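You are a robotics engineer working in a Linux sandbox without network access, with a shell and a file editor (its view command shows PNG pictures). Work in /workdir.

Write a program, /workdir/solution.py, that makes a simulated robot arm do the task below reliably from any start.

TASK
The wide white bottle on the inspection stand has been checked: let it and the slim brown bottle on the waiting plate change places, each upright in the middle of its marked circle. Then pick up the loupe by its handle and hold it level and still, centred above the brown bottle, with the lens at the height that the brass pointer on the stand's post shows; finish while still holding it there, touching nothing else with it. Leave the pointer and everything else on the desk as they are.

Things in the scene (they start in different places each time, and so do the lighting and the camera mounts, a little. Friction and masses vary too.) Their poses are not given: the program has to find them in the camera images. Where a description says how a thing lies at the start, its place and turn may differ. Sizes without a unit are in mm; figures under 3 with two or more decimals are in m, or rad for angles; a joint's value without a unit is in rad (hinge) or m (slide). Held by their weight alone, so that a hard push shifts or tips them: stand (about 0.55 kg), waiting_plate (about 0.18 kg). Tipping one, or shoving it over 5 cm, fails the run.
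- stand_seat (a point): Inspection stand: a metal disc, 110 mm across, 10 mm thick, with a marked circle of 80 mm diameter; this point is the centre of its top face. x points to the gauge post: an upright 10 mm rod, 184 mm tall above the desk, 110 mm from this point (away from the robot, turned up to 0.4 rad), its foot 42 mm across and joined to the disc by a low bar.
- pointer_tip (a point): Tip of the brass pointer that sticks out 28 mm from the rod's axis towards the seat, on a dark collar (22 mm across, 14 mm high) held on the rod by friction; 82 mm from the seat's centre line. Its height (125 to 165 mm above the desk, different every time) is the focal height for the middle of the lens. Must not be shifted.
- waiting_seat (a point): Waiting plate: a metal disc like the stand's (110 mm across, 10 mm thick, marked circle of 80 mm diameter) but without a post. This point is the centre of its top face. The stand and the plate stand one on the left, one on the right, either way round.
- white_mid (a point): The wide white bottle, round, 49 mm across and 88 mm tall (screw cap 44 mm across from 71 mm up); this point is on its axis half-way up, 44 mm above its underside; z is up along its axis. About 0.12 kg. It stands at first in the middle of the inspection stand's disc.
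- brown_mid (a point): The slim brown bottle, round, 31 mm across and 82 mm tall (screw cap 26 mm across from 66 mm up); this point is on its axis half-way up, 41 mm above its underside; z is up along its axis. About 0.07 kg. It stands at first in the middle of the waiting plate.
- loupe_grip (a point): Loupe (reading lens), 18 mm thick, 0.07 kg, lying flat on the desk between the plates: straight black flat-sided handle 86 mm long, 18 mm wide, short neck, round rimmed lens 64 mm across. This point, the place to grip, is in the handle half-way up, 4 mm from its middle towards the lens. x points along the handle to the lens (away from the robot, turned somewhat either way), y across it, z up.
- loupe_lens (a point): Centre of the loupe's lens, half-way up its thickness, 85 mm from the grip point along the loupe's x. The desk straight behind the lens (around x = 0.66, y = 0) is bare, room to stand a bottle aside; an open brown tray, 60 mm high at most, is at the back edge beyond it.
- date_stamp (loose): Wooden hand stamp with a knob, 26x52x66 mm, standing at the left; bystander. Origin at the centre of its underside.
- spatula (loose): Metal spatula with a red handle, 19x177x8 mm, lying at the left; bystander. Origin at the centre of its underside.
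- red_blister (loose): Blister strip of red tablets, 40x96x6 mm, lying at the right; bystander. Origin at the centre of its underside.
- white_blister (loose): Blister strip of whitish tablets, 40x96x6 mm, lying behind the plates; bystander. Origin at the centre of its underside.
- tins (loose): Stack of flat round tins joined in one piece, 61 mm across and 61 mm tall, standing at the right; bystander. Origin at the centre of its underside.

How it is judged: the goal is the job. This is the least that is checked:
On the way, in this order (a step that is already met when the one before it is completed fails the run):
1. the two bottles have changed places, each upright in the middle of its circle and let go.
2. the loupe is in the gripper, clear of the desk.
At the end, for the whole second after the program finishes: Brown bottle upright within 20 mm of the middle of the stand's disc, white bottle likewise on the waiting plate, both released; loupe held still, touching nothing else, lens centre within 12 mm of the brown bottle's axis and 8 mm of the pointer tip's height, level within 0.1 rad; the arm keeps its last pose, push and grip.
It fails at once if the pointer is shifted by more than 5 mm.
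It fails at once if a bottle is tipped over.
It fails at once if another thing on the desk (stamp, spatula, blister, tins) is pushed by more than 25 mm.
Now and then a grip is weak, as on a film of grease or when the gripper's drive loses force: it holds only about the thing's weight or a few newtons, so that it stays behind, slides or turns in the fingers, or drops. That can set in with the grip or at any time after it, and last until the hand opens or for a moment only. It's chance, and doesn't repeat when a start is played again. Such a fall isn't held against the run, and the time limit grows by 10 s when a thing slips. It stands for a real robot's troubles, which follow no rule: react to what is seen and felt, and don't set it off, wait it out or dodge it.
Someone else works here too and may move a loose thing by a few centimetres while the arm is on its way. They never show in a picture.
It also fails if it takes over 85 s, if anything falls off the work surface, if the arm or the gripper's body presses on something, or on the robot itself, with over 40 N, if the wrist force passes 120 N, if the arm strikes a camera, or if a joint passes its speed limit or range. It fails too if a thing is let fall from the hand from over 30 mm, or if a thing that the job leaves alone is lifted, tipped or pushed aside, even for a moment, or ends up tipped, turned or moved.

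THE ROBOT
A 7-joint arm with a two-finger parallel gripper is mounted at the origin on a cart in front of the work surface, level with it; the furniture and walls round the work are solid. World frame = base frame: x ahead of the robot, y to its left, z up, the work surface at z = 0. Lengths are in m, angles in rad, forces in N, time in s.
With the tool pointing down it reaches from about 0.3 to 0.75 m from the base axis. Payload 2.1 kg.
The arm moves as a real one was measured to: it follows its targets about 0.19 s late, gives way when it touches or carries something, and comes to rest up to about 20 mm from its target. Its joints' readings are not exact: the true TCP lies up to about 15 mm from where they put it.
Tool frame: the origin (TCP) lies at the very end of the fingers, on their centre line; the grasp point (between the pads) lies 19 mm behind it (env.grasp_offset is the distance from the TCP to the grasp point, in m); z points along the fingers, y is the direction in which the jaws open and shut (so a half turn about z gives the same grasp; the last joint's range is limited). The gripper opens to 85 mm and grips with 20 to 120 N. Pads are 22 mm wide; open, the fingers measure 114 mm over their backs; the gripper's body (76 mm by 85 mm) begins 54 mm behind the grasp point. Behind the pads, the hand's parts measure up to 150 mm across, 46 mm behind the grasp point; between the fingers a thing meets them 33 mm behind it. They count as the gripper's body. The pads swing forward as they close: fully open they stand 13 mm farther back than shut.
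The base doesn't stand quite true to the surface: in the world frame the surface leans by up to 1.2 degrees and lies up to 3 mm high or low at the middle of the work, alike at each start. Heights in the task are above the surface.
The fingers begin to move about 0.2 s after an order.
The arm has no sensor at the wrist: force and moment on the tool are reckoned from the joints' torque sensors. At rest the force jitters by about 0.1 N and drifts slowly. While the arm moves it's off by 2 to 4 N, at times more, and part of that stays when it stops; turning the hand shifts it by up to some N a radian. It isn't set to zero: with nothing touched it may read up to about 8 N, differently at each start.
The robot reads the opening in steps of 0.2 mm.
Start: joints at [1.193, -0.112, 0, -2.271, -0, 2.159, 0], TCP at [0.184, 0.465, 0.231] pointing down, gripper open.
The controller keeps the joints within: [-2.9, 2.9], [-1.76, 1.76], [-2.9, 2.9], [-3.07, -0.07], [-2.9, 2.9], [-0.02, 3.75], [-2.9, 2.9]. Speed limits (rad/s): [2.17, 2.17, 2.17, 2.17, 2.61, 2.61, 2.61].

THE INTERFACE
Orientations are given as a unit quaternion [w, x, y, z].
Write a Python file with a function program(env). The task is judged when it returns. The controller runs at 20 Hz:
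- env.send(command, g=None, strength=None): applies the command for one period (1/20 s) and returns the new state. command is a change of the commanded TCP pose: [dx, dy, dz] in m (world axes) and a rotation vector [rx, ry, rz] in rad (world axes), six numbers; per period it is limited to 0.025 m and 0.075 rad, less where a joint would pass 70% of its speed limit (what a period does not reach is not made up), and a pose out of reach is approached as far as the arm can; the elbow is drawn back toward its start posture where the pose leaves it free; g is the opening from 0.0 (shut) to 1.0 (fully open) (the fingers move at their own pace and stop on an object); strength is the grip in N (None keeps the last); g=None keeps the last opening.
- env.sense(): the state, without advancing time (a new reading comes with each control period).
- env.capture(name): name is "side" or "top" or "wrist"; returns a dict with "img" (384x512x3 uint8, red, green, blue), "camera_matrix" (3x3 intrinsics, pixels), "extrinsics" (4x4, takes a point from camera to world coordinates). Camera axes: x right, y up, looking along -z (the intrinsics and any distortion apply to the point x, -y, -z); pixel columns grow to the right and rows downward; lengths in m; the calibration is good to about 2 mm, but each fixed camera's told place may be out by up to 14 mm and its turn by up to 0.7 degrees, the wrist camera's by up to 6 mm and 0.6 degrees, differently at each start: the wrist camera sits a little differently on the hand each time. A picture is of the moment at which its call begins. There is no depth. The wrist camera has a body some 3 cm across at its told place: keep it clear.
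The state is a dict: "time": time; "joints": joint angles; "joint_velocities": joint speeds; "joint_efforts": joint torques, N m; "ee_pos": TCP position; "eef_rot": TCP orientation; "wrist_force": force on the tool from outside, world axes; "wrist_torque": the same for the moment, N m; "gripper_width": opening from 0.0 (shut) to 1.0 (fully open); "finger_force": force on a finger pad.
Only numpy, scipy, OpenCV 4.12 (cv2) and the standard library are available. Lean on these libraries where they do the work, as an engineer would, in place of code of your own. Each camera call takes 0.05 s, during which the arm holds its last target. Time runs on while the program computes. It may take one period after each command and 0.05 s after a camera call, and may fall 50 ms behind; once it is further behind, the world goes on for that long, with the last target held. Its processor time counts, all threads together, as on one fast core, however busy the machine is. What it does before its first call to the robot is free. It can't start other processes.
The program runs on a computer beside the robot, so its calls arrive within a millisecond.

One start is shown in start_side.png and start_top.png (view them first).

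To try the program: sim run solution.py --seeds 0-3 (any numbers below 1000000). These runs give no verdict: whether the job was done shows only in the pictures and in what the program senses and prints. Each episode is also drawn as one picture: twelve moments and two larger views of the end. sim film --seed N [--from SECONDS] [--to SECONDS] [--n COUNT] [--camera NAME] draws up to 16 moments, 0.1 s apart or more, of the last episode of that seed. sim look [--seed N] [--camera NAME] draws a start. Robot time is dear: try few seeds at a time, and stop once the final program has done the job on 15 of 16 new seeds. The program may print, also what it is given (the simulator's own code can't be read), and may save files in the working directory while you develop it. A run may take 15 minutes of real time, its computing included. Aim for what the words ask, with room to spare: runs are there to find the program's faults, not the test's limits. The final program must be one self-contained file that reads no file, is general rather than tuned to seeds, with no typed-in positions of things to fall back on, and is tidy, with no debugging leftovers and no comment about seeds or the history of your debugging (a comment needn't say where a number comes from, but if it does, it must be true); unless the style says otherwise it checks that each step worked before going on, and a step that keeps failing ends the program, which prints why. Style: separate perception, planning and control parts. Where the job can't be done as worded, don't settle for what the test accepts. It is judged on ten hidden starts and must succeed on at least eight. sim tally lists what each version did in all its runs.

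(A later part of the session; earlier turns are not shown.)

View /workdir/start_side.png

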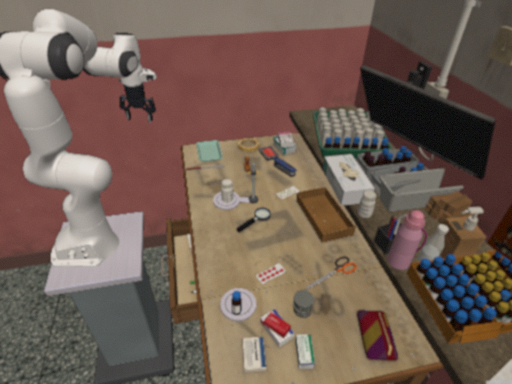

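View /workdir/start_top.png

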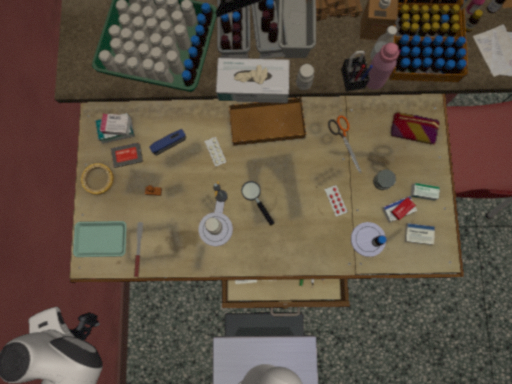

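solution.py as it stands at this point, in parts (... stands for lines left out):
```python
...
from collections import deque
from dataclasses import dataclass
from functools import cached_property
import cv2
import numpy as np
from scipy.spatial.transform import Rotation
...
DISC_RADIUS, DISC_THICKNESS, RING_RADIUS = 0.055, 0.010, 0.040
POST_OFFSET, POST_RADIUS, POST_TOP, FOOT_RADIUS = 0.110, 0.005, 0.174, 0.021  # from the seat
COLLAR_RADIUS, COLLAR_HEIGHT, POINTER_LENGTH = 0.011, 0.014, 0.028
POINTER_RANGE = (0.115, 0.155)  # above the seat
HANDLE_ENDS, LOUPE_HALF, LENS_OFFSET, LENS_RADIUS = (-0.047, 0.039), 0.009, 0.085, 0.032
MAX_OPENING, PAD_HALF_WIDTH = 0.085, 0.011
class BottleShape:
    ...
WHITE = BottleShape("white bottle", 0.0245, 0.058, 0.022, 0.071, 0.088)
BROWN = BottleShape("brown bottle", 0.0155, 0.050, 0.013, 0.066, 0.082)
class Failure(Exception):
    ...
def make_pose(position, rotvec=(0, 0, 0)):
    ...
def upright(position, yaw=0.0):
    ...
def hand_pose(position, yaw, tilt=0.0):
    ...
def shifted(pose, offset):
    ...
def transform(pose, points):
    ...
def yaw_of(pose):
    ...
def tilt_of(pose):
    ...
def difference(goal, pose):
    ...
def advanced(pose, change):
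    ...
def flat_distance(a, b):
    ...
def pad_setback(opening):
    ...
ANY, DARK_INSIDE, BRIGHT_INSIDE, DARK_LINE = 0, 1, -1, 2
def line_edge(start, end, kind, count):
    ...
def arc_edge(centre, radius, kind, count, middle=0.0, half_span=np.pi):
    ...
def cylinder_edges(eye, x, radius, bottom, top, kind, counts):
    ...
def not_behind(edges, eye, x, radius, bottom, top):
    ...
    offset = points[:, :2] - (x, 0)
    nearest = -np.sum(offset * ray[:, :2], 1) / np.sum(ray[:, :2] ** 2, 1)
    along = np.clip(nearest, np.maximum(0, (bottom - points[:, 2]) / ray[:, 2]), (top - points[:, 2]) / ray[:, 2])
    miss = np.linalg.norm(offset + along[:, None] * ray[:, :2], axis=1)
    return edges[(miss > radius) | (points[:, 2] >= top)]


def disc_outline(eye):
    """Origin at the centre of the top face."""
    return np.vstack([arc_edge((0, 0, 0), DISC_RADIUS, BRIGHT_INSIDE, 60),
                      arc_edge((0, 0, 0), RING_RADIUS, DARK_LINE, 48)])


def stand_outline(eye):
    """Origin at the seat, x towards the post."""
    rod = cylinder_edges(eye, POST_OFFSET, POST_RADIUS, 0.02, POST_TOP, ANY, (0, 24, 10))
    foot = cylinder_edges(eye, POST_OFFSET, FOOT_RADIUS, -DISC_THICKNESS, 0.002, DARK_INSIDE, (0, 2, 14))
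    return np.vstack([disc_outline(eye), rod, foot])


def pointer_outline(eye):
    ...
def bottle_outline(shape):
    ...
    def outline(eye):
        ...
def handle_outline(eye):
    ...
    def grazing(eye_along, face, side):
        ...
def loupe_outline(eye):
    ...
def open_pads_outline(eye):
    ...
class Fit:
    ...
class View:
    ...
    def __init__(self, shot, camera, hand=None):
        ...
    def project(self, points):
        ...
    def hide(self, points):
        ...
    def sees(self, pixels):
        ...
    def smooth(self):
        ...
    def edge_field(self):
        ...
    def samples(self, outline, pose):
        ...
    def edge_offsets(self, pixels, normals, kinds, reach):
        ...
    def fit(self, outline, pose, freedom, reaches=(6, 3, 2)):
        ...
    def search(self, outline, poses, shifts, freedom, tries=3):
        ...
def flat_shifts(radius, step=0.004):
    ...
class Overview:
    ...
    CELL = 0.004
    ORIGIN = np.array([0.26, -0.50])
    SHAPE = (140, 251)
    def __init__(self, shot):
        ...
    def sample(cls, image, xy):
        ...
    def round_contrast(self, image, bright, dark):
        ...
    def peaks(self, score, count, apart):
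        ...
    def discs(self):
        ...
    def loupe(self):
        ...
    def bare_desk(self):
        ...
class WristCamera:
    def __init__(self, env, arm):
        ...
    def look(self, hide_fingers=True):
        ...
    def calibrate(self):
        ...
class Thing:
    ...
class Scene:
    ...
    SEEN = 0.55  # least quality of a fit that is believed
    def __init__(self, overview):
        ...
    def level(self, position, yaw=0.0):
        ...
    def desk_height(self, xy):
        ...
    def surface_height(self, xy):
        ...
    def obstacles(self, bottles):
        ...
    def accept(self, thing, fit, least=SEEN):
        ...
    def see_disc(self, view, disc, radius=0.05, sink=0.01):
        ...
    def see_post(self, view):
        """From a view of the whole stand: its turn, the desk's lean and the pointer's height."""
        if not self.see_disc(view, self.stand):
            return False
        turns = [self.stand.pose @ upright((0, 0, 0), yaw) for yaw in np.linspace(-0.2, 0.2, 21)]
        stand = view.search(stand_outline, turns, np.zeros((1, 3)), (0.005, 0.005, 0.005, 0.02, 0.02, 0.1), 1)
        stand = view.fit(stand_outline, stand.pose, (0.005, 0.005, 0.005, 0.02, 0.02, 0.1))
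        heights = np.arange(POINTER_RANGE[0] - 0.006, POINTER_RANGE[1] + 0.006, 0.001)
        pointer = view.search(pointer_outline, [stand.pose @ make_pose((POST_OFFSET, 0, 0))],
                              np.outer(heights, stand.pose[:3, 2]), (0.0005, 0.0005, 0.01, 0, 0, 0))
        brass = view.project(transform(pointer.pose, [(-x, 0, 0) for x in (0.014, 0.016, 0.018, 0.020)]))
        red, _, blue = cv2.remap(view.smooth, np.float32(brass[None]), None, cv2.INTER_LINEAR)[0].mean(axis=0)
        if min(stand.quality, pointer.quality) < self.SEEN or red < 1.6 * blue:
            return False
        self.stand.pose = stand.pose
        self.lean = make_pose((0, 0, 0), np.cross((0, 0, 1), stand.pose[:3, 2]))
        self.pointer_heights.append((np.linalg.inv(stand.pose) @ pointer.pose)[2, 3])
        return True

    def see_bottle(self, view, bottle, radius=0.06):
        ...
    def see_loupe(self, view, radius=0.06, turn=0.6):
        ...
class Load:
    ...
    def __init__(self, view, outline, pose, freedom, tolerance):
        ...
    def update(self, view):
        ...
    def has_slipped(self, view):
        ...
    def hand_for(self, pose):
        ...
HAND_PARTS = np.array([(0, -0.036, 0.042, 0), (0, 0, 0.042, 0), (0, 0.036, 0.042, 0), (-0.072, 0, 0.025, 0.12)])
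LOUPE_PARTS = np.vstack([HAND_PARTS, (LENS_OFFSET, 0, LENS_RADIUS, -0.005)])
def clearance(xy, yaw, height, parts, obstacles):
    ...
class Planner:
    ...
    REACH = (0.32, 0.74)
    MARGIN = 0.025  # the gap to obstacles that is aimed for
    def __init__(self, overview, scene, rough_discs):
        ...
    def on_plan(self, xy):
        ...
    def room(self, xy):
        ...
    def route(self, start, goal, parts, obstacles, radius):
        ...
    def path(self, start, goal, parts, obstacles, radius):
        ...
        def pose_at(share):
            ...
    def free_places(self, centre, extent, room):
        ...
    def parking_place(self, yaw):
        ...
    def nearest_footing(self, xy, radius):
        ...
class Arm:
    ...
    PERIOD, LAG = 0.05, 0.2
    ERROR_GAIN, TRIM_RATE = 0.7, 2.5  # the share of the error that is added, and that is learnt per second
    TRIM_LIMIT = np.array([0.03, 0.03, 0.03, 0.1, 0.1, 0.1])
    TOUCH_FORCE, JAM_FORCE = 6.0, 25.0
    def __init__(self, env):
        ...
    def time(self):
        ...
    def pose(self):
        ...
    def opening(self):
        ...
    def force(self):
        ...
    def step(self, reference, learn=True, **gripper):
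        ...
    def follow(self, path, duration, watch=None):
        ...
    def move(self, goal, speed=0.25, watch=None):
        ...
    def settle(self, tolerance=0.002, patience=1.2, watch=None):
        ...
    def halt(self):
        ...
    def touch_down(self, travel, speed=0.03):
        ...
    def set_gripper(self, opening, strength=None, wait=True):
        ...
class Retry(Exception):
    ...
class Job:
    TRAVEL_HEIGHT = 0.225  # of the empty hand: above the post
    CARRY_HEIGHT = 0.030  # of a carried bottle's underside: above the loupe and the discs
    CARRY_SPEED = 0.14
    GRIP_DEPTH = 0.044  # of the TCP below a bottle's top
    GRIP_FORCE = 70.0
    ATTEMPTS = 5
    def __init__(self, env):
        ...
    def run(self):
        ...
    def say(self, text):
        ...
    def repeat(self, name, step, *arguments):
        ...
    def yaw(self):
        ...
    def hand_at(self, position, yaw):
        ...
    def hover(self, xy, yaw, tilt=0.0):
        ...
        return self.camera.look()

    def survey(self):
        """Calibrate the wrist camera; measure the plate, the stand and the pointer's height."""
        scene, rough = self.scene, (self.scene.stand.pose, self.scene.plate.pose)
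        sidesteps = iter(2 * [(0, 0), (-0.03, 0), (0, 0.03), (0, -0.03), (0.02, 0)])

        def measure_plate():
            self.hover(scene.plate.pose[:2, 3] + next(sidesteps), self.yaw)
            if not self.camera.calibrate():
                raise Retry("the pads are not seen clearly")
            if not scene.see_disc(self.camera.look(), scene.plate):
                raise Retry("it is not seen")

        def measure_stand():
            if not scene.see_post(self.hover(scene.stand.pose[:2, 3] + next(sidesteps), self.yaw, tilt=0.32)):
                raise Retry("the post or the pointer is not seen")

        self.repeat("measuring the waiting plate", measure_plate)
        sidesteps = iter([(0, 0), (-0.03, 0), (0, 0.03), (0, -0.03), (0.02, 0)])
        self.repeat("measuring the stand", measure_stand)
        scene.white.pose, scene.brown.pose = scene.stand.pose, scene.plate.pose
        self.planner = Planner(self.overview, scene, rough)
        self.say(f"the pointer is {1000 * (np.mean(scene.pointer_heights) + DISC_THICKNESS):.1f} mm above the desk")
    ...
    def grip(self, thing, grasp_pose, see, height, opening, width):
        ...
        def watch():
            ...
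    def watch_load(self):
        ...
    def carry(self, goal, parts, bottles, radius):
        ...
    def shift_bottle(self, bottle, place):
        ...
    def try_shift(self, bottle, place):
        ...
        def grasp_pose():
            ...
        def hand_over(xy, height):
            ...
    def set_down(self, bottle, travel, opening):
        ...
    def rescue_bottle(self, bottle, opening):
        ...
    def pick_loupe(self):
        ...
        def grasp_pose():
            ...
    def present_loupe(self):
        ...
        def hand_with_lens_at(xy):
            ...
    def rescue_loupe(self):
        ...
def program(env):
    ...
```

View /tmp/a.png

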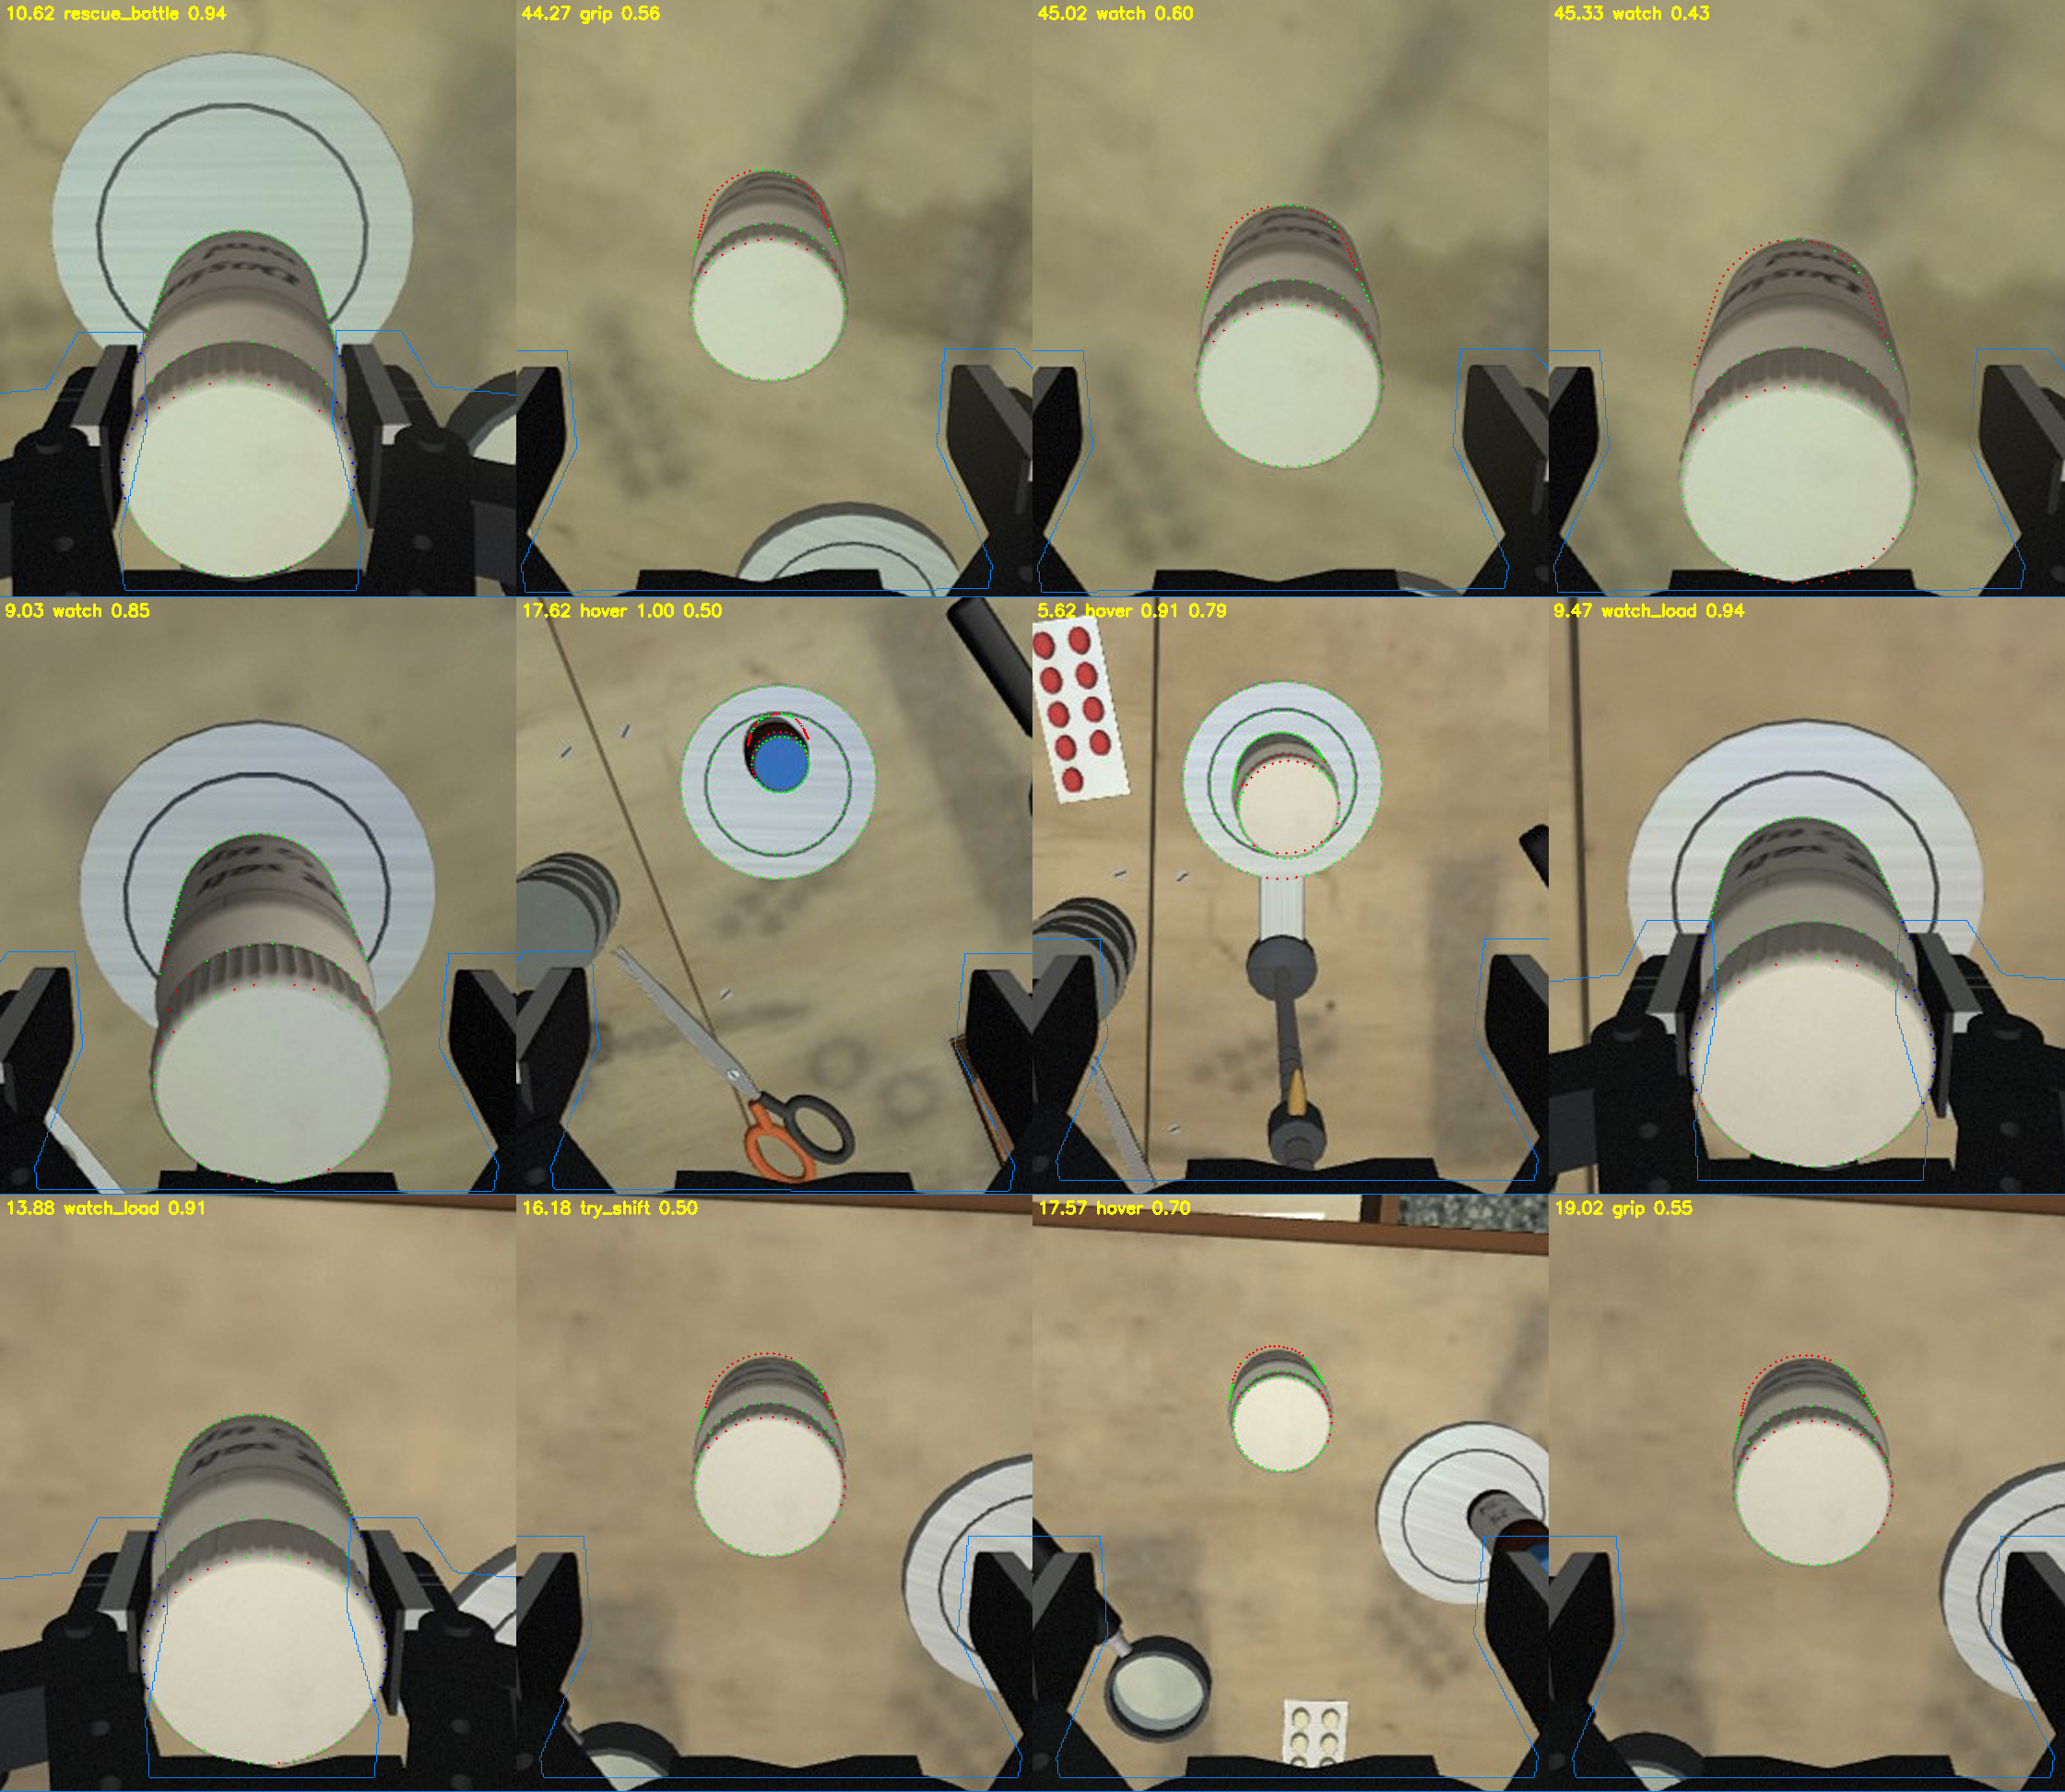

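```bash
cd /workdir; python3 - <<'E'
exec(open('dev/lib.py').read())
for k in(15512,46482,90012):
    R=load(k);print(k,'stand',R['scene']['stand'][:3,2]*100)
    for r in R['views']:
        if r['by'] in('hover','grip','try_shift','measure_plate'):
            v=view(r);s=''
            for n,p,q in r['fits']:
                if 'bottle' in n: f=v.fit(ol(n),p,(.02,.02,.001,.04,.04,0),(6,4,3,2));g=v.fit(ol(n),f.pose,(.02,.02,.01,.04,.04,0),(3,2))
                elif n in('disc_outline','stand_outline'): f=g=v.fit(ol(n),p,(.02,.02,.01,.04,.04,.1*(n[0]=='s')),(3,3,2))
                else: continue
                s+=f" | {n[:5]} {f.pose[:3,3]*1e3} up{f.pose[:2,2]*100} {q:.2f}>{f.quality:.2f} z{g.pose[2,3]*1e3:.1f}"
            if s and r['t']<47:print('%.1f'%r['t'],r['by'][:5],'%d'%(r['hand'][2,3]*1e3),s)
E
```

```text
15512 stand [-2.7  2.1 99.9]
2.4 measu 222  | disc_ [634.9 287.8  20.3] up[-1.  -0.1] 0.97>1.00 z20.3
4.4 hover 224  | disc_ [ 613.6 -184.4   17.3] up[-2.8  1.4] 0.82>0.83 z17.3 | stand [ 613.  -184.3   19.1] up[-2.8  2.1] 0.85>0.85 z19.1 | stand [ 613.1 -184.3   19. ] up[-2.8  2.1] 0.85>0.85 z19.0
5.8 hover 229  | disc_ [ 612.9 -184.2   15.1] up[-2.9  1.3] 0.81>0.81 z15.1 | white [ 630.6 -174.4   15.4] up[-2.   0.7] 0.92>0.97 z14.4
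7.3 grip 128  | disc_ [ 612.1 -182.1   16. ] up[-3.3  1.3] 0.73>0.70 z16.0 | white [ 629.7 -172.2   17. ] up[-2.   0.6] 0.70>0.95 z17.3
10.1 try_s 65  | white [ 630.3 -170.8   19.7] up[-2.2  0.6] 0.95>0.95 z19.8
13.9 hover 225  | disc_ [ 613.4 -184.6   14.9] up[-3.1  1.3] 0.81>0.81 z14.9 | white [ 630.9 -174.6   15.1] up[-2.3  0.5] 0.91>0.95 z13.9
15.2 grip 128  | disc_ [ 612.1 -182.3   15.8] up[-3.2  1.1] 0.73>0.69 z15.8 | white [ 629.4 -172.3   16.9] up[-2.2  0.7] 0.75>0.92 z17.2
18.0 try_s 64  | white [ 629.6 -171.3   19.5] up[-1.9  0.8] 0.96>0.97 z19.4
26.1 try_s 126  | white [473.8 192.2   5.8] up[-2.4 -1.6] 0.63>0.97 z6.7
28.1 hover 226  | disc_ [634.7 286.6  18.2] up[-2.8  0.9] 1.00>1.00 z18.2 | brown [621.8 290.5  19. ] up[-2.5  3.1] 0.92>0.87 z18.5
29.5 grip 125  | disc_ [632.2 288.8  19.1] up[-3.7 -0.4] 0.92>0.86 z19.1 | brown [619.2 292.8  20.1] up[-2.3  2.9] 0.94>0.93 z19.1
31.6 try_s 59  | brown [618.5 294.   19.6] up[-1.2  3.3] 0.97>0.96 z19.4
36.9 try_s 76  | disc_ [ 611.3 -180.4   16.3] up[-4.2  0.7] 0.83>0.74 z16.3
40.4 try_s 129  | disc_ [ 612.  -181.8   16.3] up[-3.3  1. ] 0.86>0.85 z16.3 | brown [ 614.2 -180.9   16.4] up[-1.3  5.1] 0.81>0.94 z16.3
42.8 hover 230  | white [476.6 189.5   4.6] up[-2.9 -1.3] 0.59>0.92 z2.4
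44.3 grip 117  | white [473.7 191.5   5.3] up[-2.2 -1.4] 0.56>0.90 z6.5
46482 stand [ -2.5  -0.5 100. ]
3.4 measu 222  | disc_ [ 607.2 -213.1   16.2] up[-0.6  1. ] 0.99>0.95 z16.2
5.0 hover 224  | disc_ [583.7 182.5  18.4] up[-2.3 -0.1] 0.81>0.80 z18.4 | stand [583.2 182.5  20.5] up[-2.6 -0.5] 0.83>0.82 z20.5 | stand [583.1 182.5  20.5] up[-2.6 -0.5] 0.83>0.82 z20.5
6.1 hover 237  | disc_ [585.3 180.2  16.4] up[-3.3 -0.4] 0.86>0.86 z16.4 | white [586.8 180.   16.7] up[-4.4  0.5] 0.73>0.88 z13.7
7.6 grip 129  | disc_ [583.1 181.   16.9] up[-4.1  0.1] 0.69>0.69 z16.9 | white [584.5 180.8  17.4] up[-4.3  0. ] 0.75>0.90 z18.3
9.7 try_s 63  | white [584.  182.2  20.5] up[-4.1 -0.9] 0.89>0.92 z20.6
15.4 try_s 131  | white [448.2  53.2   3.7] up[-3.7  0.1] 0.86>0.91 z4.5
17.6 hover 229  | disc_ [ 606.8 -213.7   14.9] up[-2.8  0.8] 1.00>1.00 z14.9 | brown [ 583.4 -210.6   15.6] up[-3.5  4.5] 0.50>0.87 z14.1
18.1 hover 230  | disc_ [ 606.9 -213.9   15.1] up[-2.5  0.6] 1.00>0.97 z15.1 | brown [ 583.3 -211.    15.5] up[-3.4  4.7] 0.55>0.91 z15.7
18.5 hover 231  | disc_ [ 607.  -214.    15.1] up[-2.6  0.3] 1.00>0.99 z15.1 | brown [ 583.5 -210.9   15.5] up[-3.4  4.6] 0.51>0.89 z15.2
18.9 hover 231  | disc_ [ 606.9 -214.    15. ] up[-2.8  0.2] 1.00>1.00 z15.0 | brown [ 583.3 -211.    15.6] up[-3.3  4.6] 0.47>0.90 z15.7
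19.3 hover 232  | disc_ [ 606.9 -214.    15.3] up[-2.9  0.4] 1.00>1.00 z15.3 | brown [ 583.6 -211.    15.7] up[-3.6  4.6] 0.51>0.92 z14.8
90012 stand [-2.3  2.5 99.9]
2.5 measu 223  | disc_ [497.5 181.6  15.9] up[-1.4  0.8] 0.96>0.95 z15.9
4.3 hover 225  | disc_ [ 491.8 -233.8   13.8] up[-2.4  1.4] 0.81>0.80 z13.8 | stand [ 491.1 -233.8   16.8] up[-2.2  2.6] 0.80>0.79 z16.8 | stand [ 491.1 -233.8   16.8] up[-2.2  2.5] 0.81>0.79 z16.8
5.6 hover 224  | disc_ [ 492.4 -233.1   12.4] up[-2.7  2.3] 0.91>0.91 z12.4 | white [ 488.  -234.9   13.3] up[-2.1  2.3] 0.79>0.79 z21.0
7.0 grip 125  | disc_ [ 491.5 -230.1   13.5] up[-4.2  2.6] 0.76>0.67 z13.5 | white [ 487.3 -231.8   14.4] up[-3.7  1.9] 0.86>0.91 z15.5
9.2 try_s 60  | white [ 488.2 -229.4   17.8] up[-4.2  2.1] 0.82>0.82 z17.3
16.2 try_s 123  | white [430.4  66.1   4.9] up[-4.2  0.4] 0.50>0.97 z5.6
17.6 hover 222  | white [432.6  63.4   4. ] up[-4.5  0.6] 0.70>0.98 z2.6
19.0 grip 115  | white [430.3  65.9   4.9] up[-4.3  0.4] 0.55>0.94 z5.5
20.4 hover 222  | white [432.3  63.3   4. ] up[-4.4  0.3] 0.70>0.97 z2.1
21.9 grip 115  | white [430.2  65.9   5.1] up[-4.4  0.2] 0.54>0.92 z5.6
23.4 hover 228  | white [432.3  62.8   3.9] up[-4.4  0.5] 0.70>0.96 z1.7
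24.9 grip 116  | white [430.2  66.    5. ] up[-4.3  0.2] 0.58>0.94 z5.7
27.0 hover 222  | white [432.6  63.4   4.1] up[-4.5  0.4] 0.72>0.97 z2.3
28.5 grip 116  | white [430.2  65.9   4.8] up[-4.2  0.2] 0.49>0.94 z5.1
```

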